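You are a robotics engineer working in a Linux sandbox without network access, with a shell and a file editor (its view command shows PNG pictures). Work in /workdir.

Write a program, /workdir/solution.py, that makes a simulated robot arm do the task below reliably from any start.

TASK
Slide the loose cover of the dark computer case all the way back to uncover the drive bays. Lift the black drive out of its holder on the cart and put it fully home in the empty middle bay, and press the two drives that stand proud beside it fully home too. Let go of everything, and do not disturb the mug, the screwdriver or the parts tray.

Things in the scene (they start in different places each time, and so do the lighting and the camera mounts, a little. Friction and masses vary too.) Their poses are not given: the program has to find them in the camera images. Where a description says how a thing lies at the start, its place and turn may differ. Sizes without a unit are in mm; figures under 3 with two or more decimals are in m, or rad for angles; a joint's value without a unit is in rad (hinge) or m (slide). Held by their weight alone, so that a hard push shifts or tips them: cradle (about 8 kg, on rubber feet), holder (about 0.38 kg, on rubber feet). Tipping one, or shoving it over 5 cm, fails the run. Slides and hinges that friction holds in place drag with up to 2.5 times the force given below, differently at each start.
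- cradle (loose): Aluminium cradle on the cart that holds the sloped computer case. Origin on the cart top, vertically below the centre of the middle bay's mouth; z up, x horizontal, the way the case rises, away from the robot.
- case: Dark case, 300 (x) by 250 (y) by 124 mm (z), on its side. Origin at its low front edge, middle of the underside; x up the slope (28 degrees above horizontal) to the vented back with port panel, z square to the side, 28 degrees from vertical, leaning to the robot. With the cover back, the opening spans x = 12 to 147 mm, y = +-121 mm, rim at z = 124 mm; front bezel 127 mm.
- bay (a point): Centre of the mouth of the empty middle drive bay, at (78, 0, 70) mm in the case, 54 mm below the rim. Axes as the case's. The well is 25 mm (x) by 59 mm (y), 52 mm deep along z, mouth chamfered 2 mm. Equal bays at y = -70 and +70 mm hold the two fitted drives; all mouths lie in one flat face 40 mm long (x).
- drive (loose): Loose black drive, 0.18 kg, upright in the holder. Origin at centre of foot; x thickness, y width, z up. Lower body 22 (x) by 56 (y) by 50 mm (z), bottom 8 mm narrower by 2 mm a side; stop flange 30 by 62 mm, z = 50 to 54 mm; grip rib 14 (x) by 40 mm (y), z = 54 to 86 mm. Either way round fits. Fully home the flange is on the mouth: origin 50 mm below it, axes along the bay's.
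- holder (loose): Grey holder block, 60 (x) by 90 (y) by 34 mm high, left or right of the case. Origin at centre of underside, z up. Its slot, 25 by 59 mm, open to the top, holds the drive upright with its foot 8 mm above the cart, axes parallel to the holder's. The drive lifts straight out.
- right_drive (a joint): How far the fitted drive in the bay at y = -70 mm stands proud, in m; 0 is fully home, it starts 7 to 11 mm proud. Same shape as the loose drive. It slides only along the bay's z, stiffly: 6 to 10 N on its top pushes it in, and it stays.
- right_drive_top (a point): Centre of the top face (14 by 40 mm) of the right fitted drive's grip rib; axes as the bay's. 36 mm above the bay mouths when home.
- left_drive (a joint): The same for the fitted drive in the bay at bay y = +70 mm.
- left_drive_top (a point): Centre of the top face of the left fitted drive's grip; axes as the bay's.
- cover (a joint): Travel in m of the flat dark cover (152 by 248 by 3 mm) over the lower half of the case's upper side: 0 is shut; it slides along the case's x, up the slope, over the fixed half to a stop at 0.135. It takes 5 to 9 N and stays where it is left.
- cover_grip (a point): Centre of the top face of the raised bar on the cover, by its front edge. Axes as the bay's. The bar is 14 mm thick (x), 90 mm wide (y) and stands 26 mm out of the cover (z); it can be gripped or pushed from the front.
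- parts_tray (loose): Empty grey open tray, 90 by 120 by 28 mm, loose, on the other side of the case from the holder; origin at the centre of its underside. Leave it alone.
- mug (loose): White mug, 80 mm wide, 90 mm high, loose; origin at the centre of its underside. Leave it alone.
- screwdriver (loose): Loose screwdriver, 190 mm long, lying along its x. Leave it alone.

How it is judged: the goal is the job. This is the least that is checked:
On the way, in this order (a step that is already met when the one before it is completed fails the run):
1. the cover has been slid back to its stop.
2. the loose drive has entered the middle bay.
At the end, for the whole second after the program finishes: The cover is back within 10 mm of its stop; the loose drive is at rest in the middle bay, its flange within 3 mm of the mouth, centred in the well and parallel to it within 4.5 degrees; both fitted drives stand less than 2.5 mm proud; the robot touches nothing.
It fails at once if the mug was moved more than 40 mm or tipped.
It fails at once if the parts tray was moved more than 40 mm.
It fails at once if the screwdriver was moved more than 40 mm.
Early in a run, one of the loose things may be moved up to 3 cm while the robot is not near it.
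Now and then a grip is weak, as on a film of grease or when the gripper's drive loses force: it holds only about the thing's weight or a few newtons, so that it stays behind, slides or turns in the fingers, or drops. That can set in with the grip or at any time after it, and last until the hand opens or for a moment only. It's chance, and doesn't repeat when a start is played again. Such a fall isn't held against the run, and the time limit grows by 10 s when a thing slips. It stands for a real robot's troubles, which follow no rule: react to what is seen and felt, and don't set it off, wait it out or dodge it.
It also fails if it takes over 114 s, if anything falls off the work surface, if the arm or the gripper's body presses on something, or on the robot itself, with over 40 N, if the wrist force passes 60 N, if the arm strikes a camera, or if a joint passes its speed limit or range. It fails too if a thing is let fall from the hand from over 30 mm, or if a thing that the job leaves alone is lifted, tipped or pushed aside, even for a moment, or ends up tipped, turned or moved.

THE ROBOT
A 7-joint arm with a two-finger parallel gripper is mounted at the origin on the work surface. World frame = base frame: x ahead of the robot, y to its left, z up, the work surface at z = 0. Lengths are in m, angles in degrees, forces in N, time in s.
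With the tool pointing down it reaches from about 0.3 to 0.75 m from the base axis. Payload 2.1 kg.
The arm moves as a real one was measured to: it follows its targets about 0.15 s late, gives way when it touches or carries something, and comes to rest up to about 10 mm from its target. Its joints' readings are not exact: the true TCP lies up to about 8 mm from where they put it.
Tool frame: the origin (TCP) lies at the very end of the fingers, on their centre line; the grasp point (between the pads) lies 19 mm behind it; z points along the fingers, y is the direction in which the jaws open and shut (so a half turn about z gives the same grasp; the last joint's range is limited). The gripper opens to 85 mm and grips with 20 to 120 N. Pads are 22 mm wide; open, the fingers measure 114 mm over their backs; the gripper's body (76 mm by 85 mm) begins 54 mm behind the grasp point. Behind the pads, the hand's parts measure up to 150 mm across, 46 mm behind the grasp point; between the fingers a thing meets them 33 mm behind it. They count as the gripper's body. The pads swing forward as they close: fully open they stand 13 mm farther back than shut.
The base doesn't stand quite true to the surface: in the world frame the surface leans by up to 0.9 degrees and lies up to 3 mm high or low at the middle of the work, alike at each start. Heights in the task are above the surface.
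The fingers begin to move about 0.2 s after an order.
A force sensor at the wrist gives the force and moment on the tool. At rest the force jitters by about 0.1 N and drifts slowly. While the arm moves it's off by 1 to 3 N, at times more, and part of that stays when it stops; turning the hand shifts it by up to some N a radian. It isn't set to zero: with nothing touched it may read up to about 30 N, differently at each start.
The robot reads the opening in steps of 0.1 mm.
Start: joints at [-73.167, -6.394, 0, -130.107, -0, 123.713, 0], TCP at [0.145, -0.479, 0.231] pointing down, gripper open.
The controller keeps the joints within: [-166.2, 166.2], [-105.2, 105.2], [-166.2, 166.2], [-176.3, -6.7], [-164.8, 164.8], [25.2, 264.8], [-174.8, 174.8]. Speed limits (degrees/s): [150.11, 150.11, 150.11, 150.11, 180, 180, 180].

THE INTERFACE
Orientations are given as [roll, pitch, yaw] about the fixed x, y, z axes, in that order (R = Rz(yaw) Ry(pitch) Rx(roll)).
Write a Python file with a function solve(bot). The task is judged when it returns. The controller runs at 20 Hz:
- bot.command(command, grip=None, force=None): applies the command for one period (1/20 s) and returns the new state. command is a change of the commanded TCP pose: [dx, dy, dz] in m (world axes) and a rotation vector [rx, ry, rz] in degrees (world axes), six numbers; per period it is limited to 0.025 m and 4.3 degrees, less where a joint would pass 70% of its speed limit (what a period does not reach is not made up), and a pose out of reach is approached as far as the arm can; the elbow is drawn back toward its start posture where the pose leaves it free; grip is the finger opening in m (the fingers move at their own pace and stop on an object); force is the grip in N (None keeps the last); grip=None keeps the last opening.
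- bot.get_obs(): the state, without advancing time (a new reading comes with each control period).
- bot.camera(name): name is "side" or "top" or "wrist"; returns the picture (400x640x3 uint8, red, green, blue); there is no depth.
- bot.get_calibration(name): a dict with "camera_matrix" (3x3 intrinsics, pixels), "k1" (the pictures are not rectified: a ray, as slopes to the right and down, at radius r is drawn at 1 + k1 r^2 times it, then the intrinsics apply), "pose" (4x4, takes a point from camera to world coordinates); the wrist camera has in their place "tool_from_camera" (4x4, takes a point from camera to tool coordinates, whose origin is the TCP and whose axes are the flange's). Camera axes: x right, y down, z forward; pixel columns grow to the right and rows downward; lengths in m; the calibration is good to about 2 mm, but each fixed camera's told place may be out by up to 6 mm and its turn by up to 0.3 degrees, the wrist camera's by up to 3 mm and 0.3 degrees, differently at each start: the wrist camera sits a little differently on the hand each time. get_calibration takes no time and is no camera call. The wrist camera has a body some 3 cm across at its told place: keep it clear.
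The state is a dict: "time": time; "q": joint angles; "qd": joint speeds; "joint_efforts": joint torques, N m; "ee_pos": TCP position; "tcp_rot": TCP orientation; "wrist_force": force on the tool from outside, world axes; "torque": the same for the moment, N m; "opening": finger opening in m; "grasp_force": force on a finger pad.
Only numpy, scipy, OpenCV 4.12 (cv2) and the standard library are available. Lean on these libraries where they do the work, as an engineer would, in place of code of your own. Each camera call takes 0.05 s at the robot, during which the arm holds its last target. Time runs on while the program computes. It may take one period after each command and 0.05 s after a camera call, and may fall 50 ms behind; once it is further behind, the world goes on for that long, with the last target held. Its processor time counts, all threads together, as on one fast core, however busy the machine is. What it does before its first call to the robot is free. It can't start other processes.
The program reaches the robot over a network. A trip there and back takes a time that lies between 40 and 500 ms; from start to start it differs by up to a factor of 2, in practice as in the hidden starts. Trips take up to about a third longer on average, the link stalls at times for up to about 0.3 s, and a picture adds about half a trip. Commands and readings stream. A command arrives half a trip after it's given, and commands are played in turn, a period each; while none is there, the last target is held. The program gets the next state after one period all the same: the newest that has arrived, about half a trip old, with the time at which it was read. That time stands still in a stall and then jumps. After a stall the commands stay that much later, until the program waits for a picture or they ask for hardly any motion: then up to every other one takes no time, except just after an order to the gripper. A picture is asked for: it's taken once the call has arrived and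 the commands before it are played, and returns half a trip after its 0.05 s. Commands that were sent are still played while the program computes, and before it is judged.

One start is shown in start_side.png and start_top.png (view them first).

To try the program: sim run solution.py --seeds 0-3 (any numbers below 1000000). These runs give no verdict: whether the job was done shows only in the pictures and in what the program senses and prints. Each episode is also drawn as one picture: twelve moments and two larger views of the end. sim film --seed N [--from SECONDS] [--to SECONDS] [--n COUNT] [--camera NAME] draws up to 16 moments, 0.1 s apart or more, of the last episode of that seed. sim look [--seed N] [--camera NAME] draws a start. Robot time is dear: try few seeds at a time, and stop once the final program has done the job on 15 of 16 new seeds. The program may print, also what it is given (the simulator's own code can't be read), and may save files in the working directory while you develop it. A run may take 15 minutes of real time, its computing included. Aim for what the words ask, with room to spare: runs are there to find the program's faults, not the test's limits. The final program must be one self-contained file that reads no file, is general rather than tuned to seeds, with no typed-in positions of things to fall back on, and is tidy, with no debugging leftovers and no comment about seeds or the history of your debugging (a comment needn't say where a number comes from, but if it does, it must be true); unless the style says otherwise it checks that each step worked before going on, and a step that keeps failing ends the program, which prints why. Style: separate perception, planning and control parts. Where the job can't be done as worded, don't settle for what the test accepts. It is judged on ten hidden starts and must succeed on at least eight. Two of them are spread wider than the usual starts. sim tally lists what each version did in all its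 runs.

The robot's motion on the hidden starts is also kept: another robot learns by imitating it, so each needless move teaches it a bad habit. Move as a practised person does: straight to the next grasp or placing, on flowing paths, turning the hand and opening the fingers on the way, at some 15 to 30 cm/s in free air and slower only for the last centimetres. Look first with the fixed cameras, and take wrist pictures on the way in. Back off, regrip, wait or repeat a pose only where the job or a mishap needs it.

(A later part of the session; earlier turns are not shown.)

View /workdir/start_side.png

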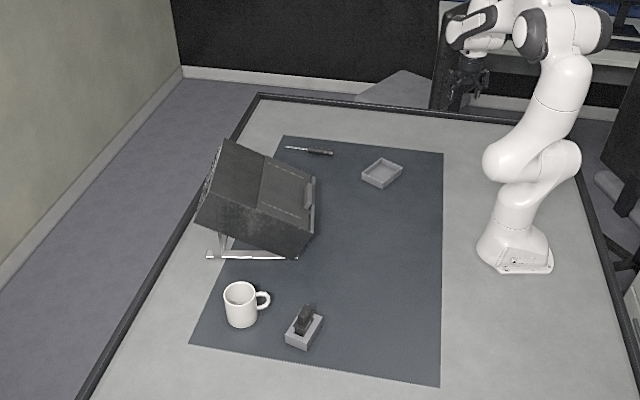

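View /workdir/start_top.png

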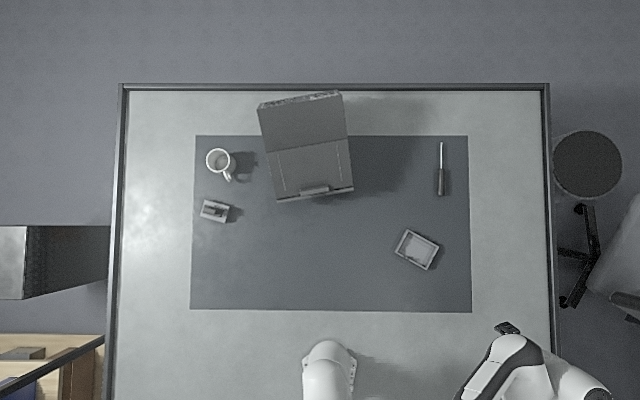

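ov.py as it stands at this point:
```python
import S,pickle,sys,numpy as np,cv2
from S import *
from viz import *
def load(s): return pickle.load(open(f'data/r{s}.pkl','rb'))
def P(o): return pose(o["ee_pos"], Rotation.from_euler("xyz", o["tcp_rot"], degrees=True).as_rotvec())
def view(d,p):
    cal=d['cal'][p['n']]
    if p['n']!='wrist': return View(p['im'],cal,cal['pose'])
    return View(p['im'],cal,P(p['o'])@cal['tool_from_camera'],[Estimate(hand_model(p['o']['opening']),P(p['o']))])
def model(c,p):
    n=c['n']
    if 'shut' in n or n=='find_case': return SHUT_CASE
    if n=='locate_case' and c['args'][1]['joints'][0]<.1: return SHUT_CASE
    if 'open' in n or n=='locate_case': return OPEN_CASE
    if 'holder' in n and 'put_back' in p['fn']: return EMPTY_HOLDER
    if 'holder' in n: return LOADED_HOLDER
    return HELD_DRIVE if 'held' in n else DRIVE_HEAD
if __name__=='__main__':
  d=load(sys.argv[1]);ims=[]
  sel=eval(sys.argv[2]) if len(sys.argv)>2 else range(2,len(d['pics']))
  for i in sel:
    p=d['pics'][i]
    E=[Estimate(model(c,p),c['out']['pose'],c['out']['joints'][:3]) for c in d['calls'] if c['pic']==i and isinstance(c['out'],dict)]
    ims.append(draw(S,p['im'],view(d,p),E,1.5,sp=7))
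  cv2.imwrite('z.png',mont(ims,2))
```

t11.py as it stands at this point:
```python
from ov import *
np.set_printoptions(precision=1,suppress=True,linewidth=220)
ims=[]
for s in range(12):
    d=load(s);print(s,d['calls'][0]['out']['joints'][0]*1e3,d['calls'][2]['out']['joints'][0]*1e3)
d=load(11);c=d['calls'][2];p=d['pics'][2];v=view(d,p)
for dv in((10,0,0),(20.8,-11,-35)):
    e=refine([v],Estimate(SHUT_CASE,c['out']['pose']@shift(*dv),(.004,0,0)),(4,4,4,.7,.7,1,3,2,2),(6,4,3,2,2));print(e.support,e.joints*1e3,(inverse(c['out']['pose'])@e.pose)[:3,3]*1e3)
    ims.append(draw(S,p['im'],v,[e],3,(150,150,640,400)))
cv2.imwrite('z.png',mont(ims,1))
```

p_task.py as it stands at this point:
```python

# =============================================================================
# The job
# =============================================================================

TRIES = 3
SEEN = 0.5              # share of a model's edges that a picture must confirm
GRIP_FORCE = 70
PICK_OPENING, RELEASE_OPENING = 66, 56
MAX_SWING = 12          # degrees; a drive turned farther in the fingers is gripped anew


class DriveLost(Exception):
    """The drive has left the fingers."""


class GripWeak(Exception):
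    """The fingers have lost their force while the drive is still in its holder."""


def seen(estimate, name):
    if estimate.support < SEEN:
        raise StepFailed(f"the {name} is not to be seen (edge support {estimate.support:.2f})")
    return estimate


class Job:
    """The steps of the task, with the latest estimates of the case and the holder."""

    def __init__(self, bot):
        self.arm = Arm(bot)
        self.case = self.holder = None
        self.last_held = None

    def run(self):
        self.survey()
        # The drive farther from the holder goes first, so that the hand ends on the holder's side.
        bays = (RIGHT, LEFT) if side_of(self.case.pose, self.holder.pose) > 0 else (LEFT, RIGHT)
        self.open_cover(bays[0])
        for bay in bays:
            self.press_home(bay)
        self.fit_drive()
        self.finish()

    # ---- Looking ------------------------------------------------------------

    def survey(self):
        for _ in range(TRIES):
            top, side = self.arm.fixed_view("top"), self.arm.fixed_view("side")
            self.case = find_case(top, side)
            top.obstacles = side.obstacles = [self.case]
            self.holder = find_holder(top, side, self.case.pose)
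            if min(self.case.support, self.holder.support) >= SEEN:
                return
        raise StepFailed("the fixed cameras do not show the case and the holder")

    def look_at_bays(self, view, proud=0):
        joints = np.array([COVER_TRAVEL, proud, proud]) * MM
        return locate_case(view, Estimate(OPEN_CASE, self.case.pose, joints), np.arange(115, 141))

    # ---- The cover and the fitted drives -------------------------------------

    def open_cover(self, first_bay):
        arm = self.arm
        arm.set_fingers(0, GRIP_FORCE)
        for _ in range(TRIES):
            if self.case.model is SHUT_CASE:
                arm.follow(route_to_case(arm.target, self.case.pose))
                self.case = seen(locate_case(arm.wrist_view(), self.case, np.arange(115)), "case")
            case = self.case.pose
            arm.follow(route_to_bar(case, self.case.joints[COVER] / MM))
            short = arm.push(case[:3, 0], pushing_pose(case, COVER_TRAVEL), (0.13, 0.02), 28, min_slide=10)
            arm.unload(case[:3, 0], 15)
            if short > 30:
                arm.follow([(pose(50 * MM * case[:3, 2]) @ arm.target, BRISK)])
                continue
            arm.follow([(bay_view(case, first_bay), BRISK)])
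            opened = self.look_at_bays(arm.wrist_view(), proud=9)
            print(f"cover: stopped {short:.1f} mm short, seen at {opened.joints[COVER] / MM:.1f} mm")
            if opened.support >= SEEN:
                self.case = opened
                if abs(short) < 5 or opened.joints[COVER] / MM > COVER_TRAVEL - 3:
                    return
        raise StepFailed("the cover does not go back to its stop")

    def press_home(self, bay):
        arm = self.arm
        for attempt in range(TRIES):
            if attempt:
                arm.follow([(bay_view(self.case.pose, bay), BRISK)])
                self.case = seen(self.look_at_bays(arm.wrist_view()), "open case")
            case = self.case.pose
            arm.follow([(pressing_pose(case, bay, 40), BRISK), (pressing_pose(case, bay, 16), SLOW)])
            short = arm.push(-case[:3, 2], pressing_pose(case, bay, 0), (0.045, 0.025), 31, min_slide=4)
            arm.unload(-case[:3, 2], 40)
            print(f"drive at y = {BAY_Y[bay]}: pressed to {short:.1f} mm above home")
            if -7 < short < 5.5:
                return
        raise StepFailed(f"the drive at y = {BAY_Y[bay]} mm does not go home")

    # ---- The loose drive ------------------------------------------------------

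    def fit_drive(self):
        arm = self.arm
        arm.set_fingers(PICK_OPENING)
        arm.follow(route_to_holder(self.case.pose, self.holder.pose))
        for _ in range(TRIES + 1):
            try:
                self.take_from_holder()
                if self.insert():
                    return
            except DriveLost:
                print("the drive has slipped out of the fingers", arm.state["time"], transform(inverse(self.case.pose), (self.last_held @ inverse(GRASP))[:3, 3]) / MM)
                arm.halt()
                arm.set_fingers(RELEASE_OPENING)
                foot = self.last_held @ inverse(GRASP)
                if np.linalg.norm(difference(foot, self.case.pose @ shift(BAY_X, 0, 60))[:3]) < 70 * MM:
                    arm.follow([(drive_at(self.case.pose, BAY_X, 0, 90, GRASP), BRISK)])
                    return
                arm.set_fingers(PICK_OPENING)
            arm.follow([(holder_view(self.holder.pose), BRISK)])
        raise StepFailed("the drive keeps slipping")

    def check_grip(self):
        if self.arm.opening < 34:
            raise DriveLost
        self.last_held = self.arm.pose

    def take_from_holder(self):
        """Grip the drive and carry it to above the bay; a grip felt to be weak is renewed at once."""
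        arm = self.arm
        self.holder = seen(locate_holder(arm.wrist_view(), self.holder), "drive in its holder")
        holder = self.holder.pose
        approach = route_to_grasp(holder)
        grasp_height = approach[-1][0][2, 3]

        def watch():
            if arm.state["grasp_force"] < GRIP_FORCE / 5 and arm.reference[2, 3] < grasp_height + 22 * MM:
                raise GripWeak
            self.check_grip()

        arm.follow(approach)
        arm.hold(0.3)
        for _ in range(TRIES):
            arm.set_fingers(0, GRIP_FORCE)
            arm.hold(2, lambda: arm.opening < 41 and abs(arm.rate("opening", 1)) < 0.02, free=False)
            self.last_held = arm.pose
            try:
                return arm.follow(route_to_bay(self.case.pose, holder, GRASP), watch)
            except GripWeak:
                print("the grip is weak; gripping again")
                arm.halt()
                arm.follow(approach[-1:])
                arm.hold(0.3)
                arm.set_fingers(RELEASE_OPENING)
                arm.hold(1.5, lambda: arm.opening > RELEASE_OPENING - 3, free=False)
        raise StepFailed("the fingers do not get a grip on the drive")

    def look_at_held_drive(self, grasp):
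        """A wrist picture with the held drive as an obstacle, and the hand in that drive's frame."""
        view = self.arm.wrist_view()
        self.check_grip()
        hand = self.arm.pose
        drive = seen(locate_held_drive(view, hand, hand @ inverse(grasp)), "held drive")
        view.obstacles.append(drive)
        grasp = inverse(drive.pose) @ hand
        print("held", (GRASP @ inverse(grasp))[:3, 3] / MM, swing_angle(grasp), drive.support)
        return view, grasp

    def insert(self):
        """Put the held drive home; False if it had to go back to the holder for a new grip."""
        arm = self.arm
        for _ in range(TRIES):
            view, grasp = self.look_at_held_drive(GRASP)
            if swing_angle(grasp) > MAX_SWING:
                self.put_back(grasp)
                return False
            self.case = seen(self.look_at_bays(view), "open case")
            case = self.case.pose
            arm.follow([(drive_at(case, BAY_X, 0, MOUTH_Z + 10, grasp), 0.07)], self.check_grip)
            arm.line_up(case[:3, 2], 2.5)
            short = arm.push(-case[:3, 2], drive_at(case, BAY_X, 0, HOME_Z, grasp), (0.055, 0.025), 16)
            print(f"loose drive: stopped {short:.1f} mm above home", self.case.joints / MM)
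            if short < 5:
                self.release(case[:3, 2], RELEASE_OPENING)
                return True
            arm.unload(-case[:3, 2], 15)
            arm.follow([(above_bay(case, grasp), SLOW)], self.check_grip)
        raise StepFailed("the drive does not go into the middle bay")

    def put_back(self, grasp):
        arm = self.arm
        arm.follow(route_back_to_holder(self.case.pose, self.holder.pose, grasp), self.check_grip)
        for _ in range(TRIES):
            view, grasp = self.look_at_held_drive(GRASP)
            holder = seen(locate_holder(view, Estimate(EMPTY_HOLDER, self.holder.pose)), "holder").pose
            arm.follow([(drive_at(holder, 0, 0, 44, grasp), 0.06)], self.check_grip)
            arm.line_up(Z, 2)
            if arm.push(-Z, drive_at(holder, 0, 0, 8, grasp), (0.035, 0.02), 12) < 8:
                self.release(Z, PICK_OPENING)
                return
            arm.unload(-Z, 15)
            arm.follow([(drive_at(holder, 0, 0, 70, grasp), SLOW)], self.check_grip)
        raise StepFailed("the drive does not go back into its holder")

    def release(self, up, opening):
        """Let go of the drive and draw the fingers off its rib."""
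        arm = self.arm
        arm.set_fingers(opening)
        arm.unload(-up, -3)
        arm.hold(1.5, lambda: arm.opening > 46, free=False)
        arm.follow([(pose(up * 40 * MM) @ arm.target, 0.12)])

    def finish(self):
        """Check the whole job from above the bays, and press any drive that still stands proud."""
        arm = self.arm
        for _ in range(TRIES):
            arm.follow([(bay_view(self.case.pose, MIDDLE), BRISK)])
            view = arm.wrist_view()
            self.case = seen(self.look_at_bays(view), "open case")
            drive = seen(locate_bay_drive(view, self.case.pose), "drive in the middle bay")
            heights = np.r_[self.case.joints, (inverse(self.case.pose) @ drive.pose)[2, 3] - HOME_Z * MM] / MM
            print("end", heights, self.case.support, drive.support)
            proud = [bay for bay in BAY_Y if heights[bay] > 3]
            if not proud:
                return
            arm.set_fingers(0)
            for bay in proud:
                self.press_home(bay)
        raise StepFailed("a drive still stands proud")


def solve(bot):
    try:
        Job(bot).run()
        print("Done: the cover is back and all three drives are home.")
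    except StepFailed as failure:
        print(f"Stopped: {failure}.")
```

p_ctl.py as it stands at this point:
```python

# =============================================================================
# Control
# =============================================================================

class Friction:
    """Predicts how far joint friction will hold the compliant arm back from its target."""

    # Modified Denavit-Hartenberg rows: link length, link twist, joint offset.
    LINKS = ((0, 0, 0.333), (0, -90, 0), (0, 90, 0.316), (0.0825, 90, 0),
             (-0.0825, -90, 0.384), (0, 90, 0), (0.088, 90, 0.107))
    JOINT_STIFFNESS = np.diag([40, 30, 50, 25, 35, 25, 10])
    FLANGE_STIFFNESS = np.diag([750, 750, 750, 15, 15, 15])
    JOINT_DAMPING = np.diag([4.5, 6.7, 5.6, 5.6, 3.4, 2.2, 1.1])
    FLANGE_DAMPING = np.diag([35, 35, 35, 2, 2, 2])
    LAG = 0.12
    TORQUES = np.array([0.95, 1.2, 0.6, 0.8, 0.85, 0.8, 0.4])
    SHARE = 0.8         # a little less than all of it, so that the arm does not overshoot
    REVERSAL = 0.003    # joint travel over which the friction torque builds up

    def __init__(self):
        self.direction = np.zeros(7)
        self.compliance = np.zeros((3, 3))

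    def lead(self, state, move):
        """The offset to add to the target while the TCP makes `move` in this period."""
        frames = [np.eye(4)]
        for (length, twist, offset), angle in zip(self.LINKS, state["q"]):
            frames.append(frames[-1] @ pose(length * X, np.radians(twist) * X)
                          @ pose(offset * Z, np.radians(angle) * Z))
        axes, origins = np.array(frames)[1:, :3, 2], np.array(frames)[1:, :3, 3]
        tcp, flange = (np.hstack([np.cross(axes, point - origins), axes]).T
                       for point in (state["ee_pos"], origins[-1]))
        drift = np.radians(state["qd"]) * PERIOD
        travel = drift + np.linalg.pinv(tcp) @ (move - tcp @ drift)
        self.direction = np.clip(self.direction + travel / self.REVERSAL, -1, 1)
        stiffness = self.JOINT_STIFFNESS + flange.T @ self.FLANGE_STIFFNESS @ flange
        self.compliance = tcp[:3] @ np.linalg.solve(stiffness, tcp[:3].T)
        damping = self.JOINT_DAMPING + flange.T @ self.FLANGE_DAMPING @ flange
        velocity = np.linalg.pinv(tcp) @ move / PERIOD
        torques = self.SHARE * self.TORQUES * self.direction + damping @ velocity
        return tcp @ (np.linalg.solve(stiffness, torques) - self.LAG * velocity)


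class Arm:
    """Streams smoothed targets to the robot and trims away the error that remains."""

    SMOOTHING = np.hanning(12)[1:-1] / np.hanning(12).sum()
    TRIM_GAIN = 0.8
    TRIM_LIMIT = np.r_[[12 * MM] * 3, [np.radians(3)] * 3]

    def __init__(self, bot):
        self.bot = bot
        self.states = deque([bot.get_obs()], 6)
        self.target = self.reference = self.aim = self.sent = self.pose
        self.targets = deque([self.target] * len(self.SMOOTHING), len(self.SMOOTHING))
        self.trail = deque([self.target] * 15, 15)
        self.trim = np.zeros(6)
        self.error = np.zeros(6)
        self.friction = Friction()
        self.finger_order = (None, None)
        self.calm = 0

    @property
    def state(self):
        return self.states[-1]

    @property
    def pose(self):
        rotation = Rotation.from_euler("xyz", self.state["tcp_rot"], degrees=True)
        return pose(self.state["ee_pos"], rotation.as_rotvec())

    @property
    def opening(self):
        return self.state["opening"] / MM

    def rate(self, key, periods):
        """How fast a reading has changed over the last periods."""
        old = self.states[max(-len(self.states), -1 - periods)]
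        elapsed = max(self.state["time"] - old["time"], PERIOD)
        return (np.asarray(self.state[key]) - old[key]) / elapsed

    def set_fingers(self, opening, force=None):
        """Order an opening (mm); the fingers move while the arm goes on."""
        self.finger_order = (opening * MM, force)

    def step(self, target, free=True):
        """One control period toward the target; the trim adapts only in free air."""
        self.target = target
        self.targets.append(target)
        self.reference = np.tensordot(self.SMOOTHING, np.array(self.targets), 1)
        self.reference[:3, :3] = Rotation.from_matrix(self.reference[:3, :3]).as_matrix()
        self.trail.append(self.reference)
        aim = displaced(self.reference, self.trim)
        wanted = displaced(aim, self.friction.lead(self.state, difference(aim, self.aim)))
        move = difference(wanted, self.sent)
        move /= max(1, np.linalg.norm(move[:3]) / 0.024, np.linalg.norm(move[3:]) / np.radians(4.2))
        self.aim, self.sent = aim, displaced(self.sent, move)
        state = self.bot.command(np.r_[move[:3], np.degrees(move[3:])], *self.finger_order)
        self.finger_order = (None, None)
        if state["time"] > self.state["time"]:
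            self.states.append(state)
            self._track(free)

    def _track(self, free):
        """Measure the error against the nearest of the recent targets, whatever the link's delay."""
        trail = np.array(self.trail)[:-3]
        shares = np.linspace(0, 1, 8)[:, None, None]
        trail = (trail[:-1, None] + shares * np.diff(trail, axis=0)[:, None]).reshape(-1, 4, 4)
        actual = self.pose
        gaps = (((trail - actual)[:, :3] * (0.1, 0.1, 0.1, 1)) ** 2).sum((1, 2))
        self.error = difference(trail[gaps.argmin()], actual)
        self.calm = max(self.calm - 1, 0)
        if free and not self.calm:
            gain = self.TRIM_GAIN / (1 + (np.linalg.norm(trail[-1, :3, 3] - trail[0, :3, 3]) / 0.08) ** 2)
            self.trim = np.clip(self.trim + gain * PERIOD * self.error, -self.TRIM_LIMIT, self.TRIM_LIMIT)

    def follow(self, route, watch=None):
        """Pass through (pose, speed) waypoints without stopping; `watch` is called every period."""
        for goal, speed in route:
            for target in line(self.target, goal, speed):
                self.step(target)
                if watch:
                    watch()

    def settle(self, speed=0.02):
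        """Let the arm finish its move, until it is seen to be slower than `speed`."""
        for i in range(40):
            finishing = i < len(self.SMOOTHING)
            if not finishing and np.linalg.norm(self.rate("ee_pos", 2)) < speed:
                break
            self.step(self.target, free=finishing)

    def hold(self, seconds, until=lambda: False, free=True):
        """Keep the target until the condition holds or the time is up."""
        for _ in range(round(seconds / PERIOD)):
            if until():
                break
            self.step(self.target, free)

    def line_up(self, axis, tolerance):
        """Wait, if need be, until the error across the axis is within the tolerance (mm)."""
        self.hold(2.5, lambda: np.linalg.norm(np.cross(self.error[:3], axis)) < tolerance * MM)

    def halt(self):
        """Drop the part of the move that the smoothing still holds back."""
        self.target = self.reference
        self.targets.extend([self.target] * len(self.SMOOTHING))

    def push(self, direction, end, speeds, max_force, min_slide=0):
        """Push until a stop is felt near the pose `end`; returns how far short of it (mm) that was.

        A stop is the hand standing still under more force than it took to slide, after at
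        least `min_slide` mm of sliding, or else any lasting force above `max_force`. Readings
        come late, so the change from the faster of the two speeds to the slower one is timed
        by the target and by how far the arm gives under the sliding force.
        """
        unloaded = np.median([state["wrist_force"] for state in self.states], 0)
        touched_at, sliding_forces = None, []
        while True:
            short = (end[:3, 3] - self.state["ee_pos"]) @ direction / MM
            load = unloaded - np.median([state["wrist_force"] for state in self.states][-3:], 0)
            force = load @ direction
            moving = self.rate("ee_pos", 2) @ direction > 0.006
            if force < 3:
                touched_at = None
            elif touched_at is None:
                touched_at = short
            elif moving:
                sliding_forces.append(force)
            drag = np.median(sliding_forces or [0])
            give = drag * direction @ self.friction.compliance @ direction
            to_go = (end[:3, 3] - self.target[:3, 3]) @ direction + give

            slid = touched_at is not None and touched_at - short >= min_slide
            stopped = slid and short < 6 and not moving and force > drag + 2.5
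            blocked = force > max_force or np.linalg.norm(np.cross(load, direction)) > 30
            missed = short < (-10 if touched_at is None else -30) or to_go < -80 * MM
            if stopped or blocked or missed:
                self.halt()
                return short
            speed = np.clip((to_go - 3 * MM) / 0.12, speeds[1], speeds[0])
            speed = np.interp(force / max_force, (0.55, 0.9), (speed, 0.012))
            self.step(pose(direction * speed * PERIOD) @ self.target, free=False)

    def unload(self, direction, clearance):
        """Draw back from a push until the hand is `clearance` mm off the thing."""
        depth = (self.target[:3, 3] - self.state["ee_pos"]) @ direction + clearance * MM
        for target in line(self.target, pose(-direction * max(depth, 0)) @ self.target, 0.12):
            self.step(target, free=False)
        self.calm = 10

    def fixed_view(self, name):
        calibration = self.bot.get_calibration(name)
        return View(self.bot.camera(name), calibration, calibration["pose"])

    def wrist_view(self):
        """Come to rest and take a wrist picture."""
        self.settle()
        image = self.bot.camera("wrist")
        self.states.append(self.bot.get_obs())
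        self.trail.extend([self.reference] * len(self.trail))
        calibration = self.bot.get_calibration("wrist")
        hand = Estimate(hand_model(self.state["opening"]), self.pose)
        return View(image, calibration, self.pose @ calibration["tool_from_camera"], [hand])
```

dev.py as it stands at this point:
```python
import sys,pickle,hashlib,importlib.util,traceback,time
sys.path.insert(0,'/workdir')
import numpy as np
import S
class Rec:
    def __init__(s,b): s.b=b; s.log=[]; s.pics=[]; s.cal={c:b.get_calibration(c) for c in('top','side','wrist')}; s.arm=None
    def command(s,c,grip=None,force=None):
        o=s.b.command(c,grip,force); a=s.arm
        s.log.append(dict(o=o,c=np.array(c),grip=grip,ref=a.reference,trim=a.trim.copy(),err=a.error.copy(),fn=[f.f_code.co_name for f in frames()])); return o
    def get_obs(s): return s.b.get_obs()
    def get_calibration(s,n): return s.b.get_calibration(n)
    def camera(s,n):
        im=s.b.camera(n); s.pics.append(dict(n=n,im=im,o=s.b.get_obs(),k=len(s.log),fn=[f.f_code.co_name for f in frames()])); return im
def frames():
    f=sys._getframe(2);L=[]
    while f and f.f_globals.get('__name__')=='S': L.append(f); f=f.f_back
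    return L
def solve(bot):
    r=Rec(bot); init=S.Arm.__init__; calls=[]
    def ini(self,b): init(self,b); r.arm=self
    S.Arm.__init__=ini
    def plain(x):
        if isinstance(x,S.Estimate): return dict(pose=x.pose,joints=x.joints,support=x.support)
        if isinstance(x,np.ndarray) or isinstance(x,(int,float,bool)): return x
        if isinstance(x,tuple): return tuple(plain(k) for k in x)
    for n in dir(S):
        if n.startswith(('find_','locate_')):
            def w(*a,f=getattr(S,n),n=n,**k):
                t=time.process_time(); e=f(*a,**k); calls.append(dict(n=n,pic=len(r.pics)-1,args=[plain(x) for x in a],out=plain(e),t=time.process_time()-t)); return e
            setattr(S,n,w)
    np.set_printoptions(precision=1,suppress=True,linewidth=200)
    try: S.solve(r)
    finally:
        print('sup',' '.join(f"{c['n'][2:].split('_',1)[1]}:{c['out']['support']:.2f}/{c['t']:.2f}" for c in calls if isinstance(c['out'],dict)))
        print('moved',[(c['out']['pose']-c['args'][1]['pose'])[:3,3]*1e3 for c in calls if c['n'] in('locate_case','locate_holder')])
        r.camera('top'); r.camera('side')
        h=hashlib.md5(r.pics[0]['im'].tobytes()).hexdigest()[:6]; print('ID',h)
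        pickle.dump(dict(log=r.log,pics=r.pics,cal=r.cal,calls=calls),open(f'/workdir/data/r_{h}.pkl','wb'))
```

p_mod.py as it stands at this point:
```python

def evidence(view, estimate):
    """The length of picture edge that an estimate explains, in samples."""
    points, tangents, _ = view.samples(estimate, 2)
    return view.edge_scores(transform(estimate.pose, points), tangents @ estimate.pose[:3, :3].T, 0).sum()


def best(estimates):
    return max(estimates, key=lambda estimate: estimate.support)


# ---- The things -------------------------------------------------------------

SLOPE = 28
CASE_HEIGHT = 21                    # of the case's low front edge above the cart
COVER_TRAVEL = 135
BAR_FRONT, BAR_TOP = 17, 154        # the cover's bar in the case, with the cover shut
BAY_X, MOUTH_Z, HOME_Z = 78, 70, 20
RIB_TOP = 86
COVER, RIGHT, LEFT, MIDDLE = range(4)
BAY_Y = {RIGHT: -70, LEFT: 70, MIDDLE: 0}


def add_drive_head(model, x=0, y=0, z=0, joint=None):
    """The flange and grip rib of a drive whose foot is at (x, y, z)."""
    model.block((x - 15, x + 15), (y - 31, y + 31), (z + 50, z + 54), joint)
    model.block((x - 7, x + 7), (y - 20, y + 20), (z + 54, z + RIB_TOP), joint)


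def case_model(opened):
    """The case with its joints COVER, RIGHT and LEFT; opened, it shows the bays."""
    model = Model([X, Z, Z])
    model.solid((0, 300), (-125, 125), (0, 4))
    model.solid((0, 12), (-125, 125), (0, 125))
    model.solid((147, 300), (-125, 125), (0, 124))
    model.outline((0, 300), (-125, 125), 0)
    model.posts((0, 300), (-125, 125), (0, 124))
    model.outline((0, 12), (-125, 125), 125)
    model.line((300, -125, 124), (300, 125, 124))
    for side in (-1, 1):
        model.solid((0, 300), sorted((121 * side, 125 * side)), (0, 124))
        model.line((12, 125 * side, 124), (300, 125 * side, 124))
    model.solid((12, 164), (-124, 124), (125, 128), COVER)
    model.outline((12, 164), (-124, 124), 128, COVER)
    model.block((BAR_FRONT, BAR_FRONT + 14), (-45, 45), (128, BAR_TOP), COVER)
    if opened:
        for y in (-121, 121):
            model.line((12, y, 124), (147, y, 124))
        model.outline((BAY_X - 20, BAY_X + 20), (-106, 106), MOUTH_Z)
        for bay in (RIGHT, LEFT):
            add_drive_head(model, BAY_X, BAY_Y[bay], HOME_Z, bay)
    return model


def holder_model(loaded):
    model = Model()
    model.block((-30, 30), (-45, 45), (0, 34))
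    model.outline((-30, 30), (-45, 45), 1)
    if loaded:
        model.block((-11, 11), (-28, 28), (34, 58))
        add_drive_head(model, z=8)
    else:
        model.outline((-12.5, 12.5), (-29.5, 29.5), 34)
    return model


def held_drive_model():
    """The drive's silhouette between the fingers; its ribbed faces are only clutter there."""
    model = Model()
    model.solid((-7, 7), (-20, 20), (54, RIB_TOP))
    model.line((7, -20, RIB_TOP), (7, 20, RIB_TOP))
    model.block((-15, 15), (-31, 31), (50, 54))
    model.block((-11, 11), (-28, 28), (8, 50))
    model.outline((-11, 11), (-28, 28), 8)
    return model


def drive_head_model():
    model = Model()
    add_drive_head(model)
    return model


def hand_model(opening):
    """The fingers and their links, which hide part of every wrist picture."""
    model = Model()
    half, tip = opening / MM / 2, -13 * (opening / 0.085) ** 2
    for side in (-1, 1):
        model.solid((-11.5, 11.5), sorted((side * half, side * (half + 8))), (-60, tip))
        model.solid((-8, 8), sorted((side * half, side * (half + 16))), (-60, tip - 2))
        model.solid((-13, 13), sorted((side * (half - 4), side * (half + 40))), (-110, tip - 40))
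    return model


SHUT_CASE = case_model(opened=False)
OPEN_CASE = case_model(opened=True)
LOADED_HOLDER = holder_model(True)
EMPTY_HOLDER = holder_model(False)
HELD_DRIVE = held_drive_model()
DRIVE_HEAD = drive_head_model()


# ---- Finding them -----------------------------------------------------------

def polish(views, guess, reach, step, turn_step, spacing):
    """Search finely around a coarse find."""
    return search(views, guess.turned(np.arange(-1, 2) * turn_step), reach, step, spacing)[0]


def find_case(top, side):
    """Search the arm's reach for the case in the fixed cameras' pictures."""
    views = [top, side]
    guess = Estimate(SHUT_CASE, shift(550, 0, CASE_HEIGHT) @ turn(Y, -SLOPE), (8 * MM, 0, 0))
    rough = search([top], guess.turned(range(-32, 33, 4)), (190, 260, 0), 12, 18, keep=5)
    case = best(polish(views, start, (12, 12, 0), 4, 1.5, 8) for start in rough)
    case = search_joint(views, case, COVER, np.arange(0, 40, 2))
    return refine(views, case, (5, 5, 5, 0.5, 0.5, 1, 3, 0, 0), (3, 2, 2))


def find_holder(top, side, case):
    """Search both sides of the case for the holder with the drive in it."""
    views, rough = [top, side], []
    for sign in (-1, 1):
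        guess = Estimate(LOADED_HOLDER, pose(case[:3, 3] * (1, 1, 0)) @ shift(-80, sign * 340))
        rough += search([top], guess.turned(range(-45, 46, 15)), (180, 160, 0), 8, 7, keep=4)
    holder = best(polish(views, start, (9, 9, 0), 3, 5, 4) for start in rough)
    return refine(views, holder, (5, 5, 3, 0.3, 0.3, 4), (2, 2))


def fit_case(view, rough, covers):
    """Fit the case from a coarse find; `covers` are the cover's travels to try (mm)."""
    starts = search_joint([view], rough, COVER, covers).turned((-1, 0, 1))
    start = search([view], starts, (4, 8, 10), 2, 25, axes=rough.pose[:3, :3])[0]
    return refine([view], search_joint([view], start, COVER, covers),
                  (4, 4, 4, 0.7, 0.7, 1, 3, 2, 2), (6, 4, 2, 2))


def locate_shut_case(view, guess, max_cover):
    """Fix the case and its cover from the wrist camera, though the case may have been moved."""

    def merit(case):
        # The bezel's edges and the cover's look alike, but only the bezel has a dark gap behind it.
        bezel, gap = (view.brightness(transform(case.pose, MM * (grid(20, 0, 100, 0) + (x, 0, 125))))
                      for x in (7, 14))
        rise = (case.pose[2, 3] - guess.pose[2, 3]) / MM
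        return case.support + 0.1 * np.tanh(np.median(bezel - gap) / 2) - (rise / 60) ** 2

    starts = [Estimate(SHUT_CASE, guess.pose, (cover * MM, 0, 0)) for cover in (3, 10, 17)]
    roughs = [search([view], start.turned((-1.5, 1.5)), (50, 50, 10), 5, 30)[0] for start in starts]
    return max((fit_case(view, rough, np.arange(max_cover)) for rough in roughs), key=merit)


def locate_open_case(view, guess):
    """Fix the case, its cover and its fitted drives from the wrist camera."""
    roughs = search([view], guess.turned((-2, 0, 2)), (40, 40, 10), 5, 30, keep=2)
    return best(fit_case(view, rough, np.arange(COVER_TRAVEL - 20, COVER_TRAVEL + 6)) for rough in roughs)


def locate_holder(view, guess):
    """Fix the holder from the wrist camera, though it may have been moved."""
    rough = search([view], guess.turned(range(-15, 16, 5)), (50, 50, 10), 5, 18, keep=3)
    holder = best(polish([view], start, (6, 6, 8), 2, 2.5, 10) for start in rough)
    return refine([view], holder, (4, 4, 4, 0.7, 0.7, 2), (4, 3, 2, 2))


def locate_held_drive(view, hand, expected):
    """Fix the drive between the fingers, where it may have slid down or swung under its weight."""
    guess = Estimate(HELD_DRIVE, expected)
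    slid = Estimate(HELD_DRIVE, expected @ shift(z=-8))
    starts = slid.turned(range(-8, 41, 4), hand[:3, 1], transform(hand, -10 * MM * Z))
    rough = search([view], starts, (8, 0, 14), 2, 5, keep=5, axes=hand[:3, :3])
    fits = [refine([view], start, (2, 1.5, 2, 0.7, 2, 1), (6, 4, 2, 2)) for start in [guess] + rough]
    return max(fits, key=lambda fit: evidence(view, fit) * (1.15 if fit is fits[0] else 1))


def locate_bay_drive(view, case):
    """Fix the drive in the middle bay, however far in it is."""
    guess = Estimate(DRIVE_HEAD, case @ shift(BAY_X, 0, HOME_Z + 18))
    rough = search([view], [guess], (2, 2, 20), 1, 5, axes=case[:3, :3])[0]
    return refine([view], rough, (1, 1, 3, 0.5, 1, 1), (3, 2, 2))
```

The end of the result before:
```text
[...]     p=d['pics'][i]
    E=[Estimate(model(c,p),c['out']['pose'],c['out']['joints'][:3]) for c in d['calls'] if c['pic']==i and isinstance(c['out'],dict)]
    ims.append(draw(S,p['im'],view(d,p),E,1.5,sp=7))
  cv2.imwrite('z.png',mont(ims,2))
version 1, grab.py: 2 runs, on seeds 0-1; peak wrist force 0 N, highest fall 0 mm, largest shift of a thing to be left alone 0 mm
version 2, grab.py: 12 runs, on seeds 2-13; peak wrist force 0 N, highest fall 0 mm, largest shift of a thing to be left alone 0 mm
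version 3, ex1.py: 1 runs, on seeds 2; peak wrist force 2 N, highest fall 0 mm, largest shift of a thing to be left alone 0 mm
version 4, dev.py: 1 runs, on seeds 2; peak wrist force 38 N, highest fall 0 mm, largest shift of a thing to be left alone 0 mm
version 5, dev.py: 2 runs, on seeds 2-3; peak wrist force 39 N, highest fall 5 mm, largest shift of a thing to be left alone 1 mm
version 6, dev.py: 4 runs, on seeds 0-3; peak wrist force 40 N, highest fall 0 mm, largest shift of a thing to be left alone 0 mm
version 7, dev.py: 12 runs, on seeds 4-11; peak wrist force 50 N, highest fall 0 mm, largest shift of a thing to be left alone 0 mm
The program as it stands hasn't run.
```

```bash
cd /workdir && cat p_head.py p_per.py p_mod.py p_plan.py p_ctl.py p_task.py > S.py && cat > t11.py <<'E'
from ov import *
np.set_printoptions(precision=2,suppress=True,linewidth=220)
for s in range(12):
    d=load(s); top,side=view(d,d['pics'][0]),view(d,d['pics'][1])
    c=find_case(top,side); top.obstacles=side.obstacles=[c]; h=find_holder(top,side,c.pose)
    o=f"{s} case {c.support:.2f} cov {c.joints[0]*1e3:.1f} holder {h.support:.2f}"
    for k in d['calls']:
        p=d['pics'][k['pic']]
        if 'held' in k['n']:
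            e=locate_held_drive(view(d,p),P(p['o']),P(p['o'])@inverse(GRASP)); o+=f" held {e.support:.2f} {swing_angle(inverse(e.pose)@P(p['o'])):.1f}"
        if 'bay' in k['n']:
            e=locate_bay_drive(view(d,p),k['args'][1]); o+=f" bay {e.support:.2f}"
            p0=[q for q in d['calls'] if q['n']=='locate_case' and q['args'][1]['joints'][0]>.1][0]
            e=locate_bay_drive(view(d,d['pics'][p0['pic']]),p0['out']['pose']); o+=f" (empty {e.support:.2f})"
        if k['n']=='locate_holder':
            e=locate_holder(view(d,p),Estimate(LOADED_HOLDER,k['args'][1]['pose'])); o+=f" wh {e.support:.2f}"
            e=locate_holder(view(d,p),Estimate(LOADED_HOLDER,k['args'][1]['pose']@shift(0,110))); o+=f" (off {e.support:.2f})"
    print(o)
E
python3 t11.py
```

```text
Traceback (most recent call last):
  File "/workdir/t11.py", line 13, in <module>
    p0=[q for q in d['calls'] if q['n']=='locate_case' and q['args'][1]['joints'][0]>.1][0]
       ~~~~~~~~~~~~~~~~~~~~~~~~~~~~~~~~~~~~~~~~~~~~~~~~~~~~~~~~~~~~~~~~~~~~~~~~~~~~~~~~~^^^
IndexError: list index out of range
```

```bash
cd /workdir && sed -i "s/if q\['n'\]=='locate_case' and q\['args'\]\[1\]\['joints'\]\[0\]>.1/if 'locate' in q['n'] and 'case' in q['n'] and q['out']['joints'][0]>.1/" t11.py && python3 t11.py
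```

```text
0 case 0.57 cov 7.4 holder 0.59 wh 0.78 (off 0.02) held 0.47 1.8 bay 0.69 (empty 0.38)
1 case 0.69 cov 12.3 holder 0.48 wh 0.74 (off 0.13) held 0.79 0.8 bay 0.58 (empty 0.53)
2 case 0.79 cov 12.9 holder 0.55 wh 0.74 (off 0.15) held 0.66 0.4 bay 0.75 (empty 0.34)
3 case 0.81 cov 9.4 holder 0.51 wh 0.64 (off 0.13) held 0.71 0.5 bay 0.67 (empty 0.39)
4 case 0.77 cov 8.8 holder 0.56 wh 0.71 (off 0.08) held 0.69 1.0 bay 0.73 (empty 0.25)
5 case 0.76 cov 12.4 holder 0.66 wh 0.79 (off 0.07) held 0.86 5.6 bay 0.69 (empty 0.38)
6 case 0.66 cov 8.3 holder 0.66 wh 0.73 (off 0.04) held 0.75 0.2 bay 0.68 (empty 0.31)
7 case 0.71 cov 8.1 holder 0.61 wh 0.73 (off 0.10) wh 0.70 (off 0.16) held 0.82 0.7 bay 0.76 (empty 0.34)
8 case 0.72 cov 5.1 holder 0.55 wh 0.72 (off 0.09) held 0.75 0.8 bay 0.63 (empty 0.44)
9 case 0.68 cov 7.7 holder 0.49 wh 0.73 (off 0.12) held 0.60 1.0 held 0.54 0.7 held 0.49 0.4 bay 0.73 (empty 0.36)
10 case 0.66 cov 7.0 holder 0.65 wh 0.68 (off 0.15) held 0.77 0.5 bay 0.70 (empty 0.36)
11 case 0.53 cov 3.5 holder 0.40 wh 0.74 (off 0.07) held 0.77 0.5 bay 0.77 (empty 0.39)
```

```bash
cd /workdir && python3 - <<'E'
import re
def sub(f,a,b):
    s=open(f).read(); assert s.count(a)==1,(f,a,s.count(a)); open(f,'w').write(s.replace(a,b))
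sub('p_task.py','SEEN = 0.5              # share of a model\'s edges that a picture must confirm','SEEN = 0.3              # the least edge support at which a thing counts as found')
sub('p_task.py','return locate_case(view, Estimate(OPEN_CASE, self.case.pose, joints), np.arange(115, 141))','return locate_open_case(view, Estimate(OPEN_CASE, self.case.pose, joints))')
sub('p_task.py','''        for _ in range(TRIES):
            if self.case.model is SHUT_CASE:''','''        for attempt in range(TRIES):
            if self.case.model is SHUT_CASE:''')
sub('p_task.py','self.case = seen(locate_case(arm.wrist_view(), self.case, np.arange(115)), "case")','self.case = seen(locate_shut_case(arm.wrist_view(), self.case, 115 if attempt else 35), "case")')
sub('p_task.py','(0.13, 0.02), 28, min_slide=10)','(0.13, 0.02), 28, min_slide=10, near=30)')
sub('p_ctl.py','min_slide=0):','min_slide=0, near=6):')
sub('p_ctl.py','short < 6 and','short < near and')
sub('dev.py',"in('locate_case','locate_holder')","in('locate_shut_case','locate_open_case','locate_holder')")
E
cat > t12.py <<'E'
from ov import *
np.set_printoptions(precision=1,suppress=True,linewidth=220)
d=load(1);c=d['calls'][2];p=d['pics'][c['pic']];rng=np.random.default_rng(0)
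ims=[]
for k in range(12):
    v=view(d,p);a=.03
    g=Estimate(SHUT_CASE,displaced(c['out']['pose'],np.r_[rng.uniform(-a,a,2),rng.uniform(-a,a)/4,rng.normal(0,.007,2),rng.uniform(-a,a)*.7]),c['args'][1]['joints'][:3])
    e=locate_shut_case(v,g,35); rel=inverse(c['out']['pose'])@e.pose
    kk=np.array([.017,0,.14]); print((transform(rel,kk)-kk)*1e3,(transform(rel,kk+e.joints[0]*X)-kk)*1e3,e.joints[0]*1e3,e.support)
    if k<4: ims.append(draw(S,p['im'],v,[e],1.5,sp=7))
cv2.imwrite('z.png',mont(ims,2))
E
cat p_head.py p_per.py p_mod.py p_plan.py p_ctl.py p_task.py > S.py; python3 t12.py
```

View /workdir/z.png

```text
[  3.4 -14.5 -30.1] [ 15.7 -14.6 -30.2] 12.334850689661504 0.6507146957664416
[-0.5  5.   6.7] [10.6  5.   6.7] 11.020535193165378 0.8045992742598578
[ 0.1 -0.3 -2.1] [11.9 -0.3 -2.1] 11.744858405253485 0.7087372543963768
[-0.5  2.5  6.8] [10.4  2.5  6.8] 10.871734398803504 0.7936166661447341
[-0.5  4.4  6.7] [10.5  4.4  6.7] 10.953404078735574 0.7858725303108857
[-0.5  3.6  6.7] [10.5  3.6  6.8] 10.933921386240316 0.7697775290183426
[-0.5  3.3  6.7] [10.4  3.3  6.8] 10.900566210133071 0.7717988179553327
[11.9  5.2  7.4] [11.   5.2  7.5] -0.8457201986865679 0.8289033247534122
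[-0.5  4.9  6.7] [10.5  4.9  6.7] 11.003158774644158 0.7987829959447912
[-0.5  3.5  6.7] [10.5  3.5  6.7] 10.950780960257662 0.7694382805818533
[  1.5  -9.3 -19.2] [  1.6  -9.3 -19.2] 0.05899982228913989 0.6299471767787204
[-0.5  5.3  6.7] [10.5  5.3  6.7] 10.998503899653084 0.8142279669030067
```

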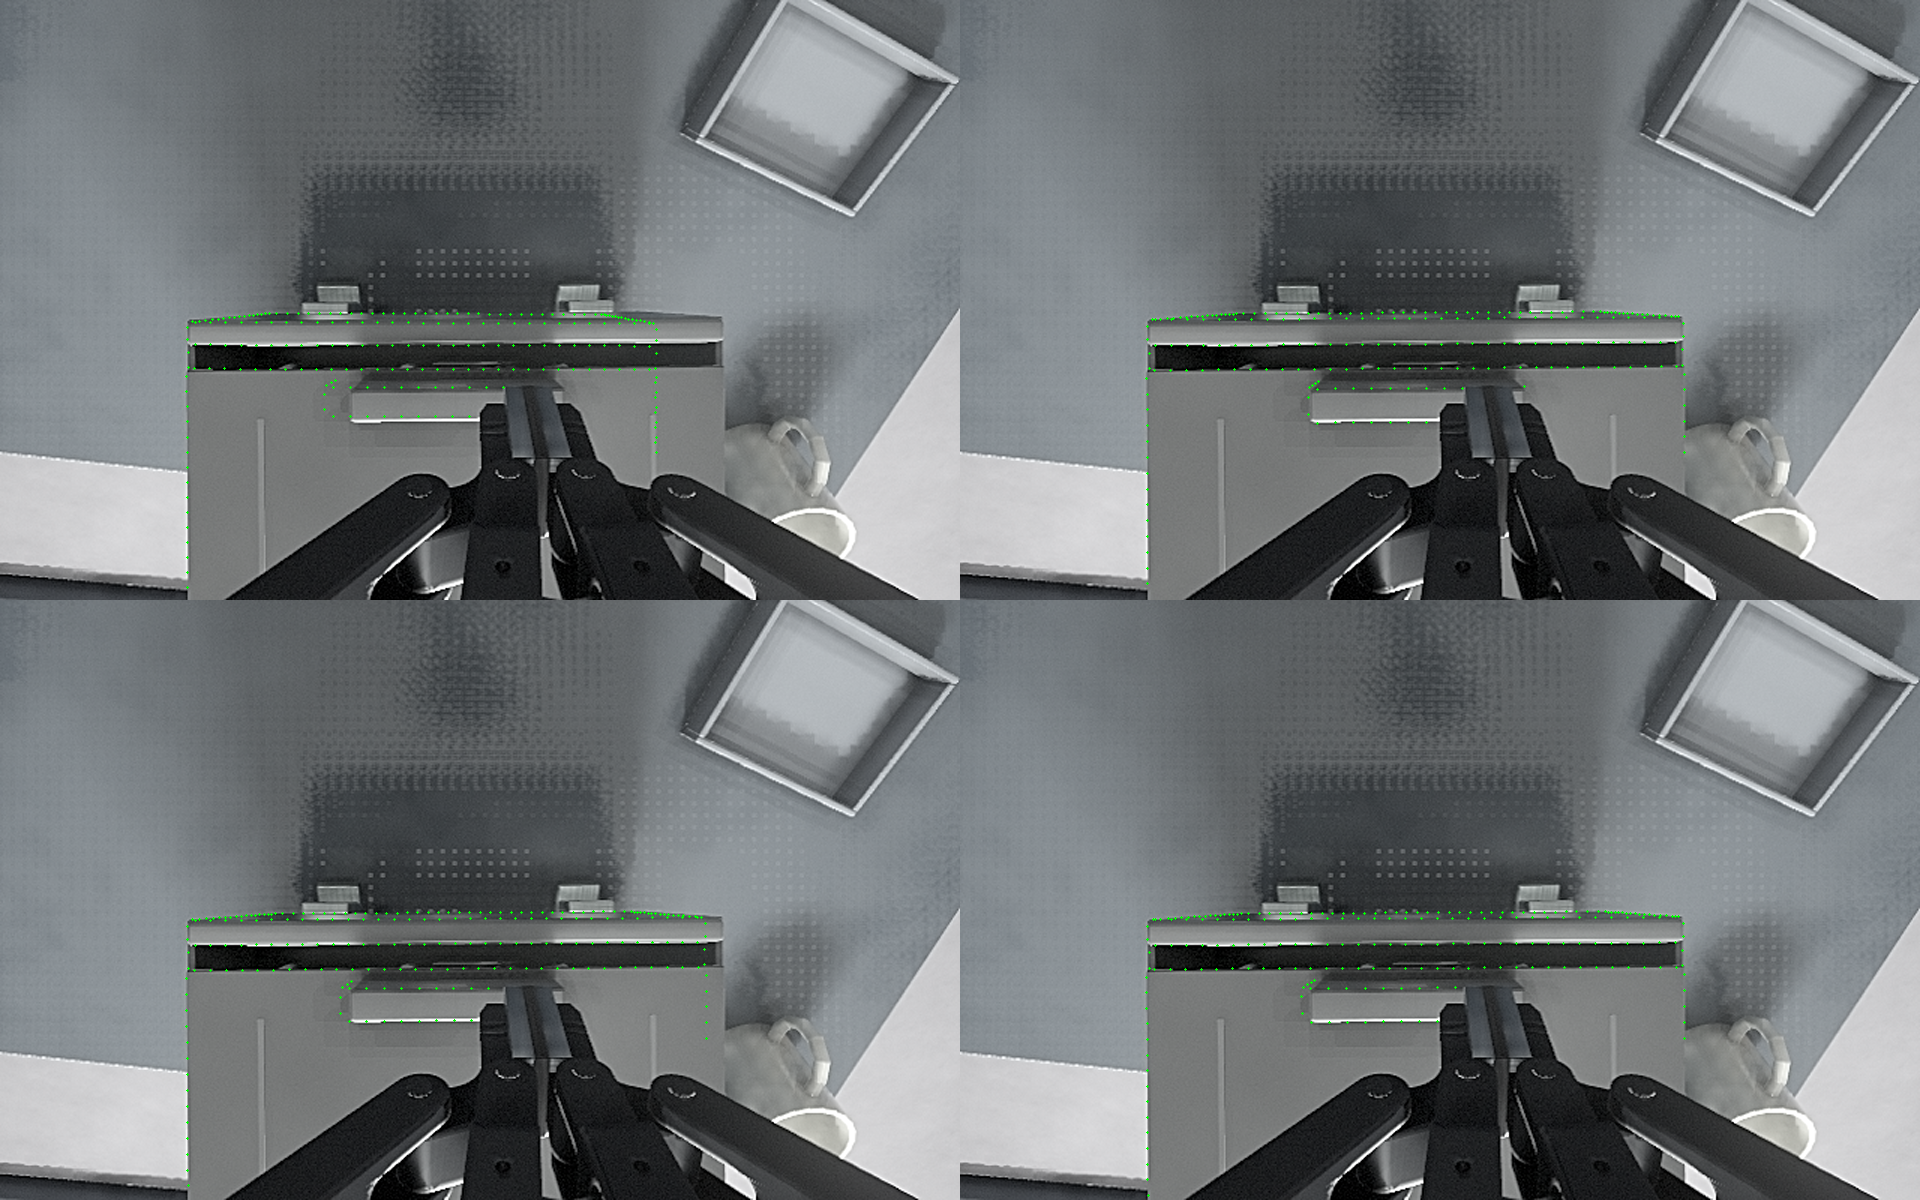

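```bash
cd /workdir && sed -i 's/start.turned((-1.5, 1.5)), (50, 50, 10), 5, 30)/start.turned((-1.5, 1.5)), (45, 45, 20), 5, 30)/' p_mod.py && cat p_head.py p_per.py p_mod.py p_plan.py p_ctl.py p_task.py > S.py; python3 t12.py; cat > t13.py <<'E'
from ov import *
import time
from multiprocessing import Pool
np.set_printoptions(precision=1,suppress=True,linewidth=220)
def one(s):
    d=load(s);c=d['calls'][2];p=d['pics'][c['pic']];rng=np.random.default_rng(0);O=[];t=time.process_time()
    for k in range(12):
        v=view(d,p);a=.03
        g=displaced(c['out']['pose'],np.r_[rng.uniform(-a,a,2),0,rng.normal(0,.007,2),rng.uniform(-a,a)*.7]); g[2,3]=d['calls'][0]['out']['pose'][2,3]+rng.uniform(-.005,.005)
        e=locate_shut_case(v,Estimate(SHUT_CASE,g,c['args'][1]['joints'][:3]),35); rel=inverse(c['out']['pose'])@e.pose
        kk=np.array([.017,0,.14]); O.append(np.r_[(transform(rel,kk)-kk)*1e3,e.joints[0]*1e3,e.support*100])
    O=np.array(O);m=np.median(O,0)
    return f"{s} {m} maxdev {np.abs(O-m).max(0)} nbad {(np.abs(O-m)[:,:3]>4).any(1).sum()} fixedcover {d['calls'][0]['out']['joints'][0]*1e3:.1f} t {(time.process_time()-t)/12:.2f}"
with Pool(4) as p: print('\n'.join(p.map(one,sys.argv[1:])))
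E
python3 t13.py $(seq 0 11)
```

```text
[-0.7  7.7 11.9] [ 9.7  7.7 12. ] 10.480030007367583 0.7109355687314337
[-0.5  5.   6.7] [10.6  5.   6.7] 11.020535193165378 0.8045992742598578
[ 0.1 -0.3 -2.1] [11.9 -0.3 -2.1] 11.744858405253485 0.7087372543963768
[-0.7  7.7 11.9] [ 9.7  7.7 11.9] 10.399783581175614 0.715258367526003
[-0.5  4.4  6.7] [10.5  4.4  6.7] 10.953404078735574 0.7858725303108857
[-0.5  3.6  6.7] [10.5  3.6  6.7] 10.941653845387144 0.772006188556299
[-0.5  3.3  6.7] [10.4  3.3  6.8] 10.900566210133071 0.7717988179553327
[11.9  5.2  7.4] [11.   5.2  7.5] -0.8457201986865679 0.8289033247534122
[-0.5  4.9  6.7] [10.5  4.9  6.7] 11.003158774644158 0.7987829959447912
[-0.5  3.5  6.7] [10.5  3.5  6.7] 10.950780960257662 0.7694382805818533
[11.9  5.3  7.4] [11.   5.3  7.4] -0.8218324360234953 0.8317729794980067
[-0.5  5.3  6.7] [10.5  5.3  6.7] 10.998503899653084 0.8142279669030067
0 [-0.2 -0.7  8.   6.9 85. ] maxdev [ 1.  24.2 39.4  1.2 18.9] nbad 1 fixedcover 7.2 t 0.25
1 [-0.5  4.2  6.7 10.5 77.4] maxdev [14.6 14.7 24.9 11.5  6.7] nbad 7 fixedcover 10.3 t 0.27
2 [-0.2 -1.1  3.9 13.4 80.8] maxdev [0.2 0.9 0.7 0.1 4.3] nbad 0 fixedcover 12.9 t 0.28
3 [-0.2 -1.1  4.9  9.6 85.3] maxdev [0.1 0.4 0.1 0.1 1.2] nbad 0 fixedcover 9.5 t 0.27
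4 [-0.1  1.3  1.6  7.9 78.9] maxdev [2.  1.7 1.4 1.6 2.9] nbad 0 fixedcover 8.8 t 0.25
5 [-0.1  1.  -0.1 12.7 79.1] maxdev [0.1 0.9 0.3 0.2 3.2] nbad 0 fixedcover 12.4 t 0.23
6 [ 2.   0.1  0.1  8.5 73.5] maxdev [10.1 14.1 34.8 11.6  9.8] nbad 6 fixedcover 8.3 t 0.24
7 [-1.7  0.1 -0.1  8.1 81.4] maxdev [1.6 1.3 0.2 1.6 2.5] nbad 0 fixedcover 8.1 t 0.23
8 [-0.  -0.1  0.2  4.5 76.1] maxdev [0.2 0.3 0.5 0.  3.6] nbad 0 fixedcover 5.1 t 0.28
9 [-0.   1.1  0.  13.6 77.6] maxdev [ 1.7  1.4  1.1 13.7  3.1] nbad 0 fixedcover 7.7 t 0.28
10 [-0.   0.3 -0.2  5.8 81.2] maxdev [0.1 1.3 0.3 0.1 3.2] nbad 0 fixedcover 7.0 t 0.25
11 [10.2 -0.  -0.8  9.5 72.9] maxdev [0.3 0.6 1.4 0.2 4.6] nbad 0 fixedcover 3.5 t 0.25
```

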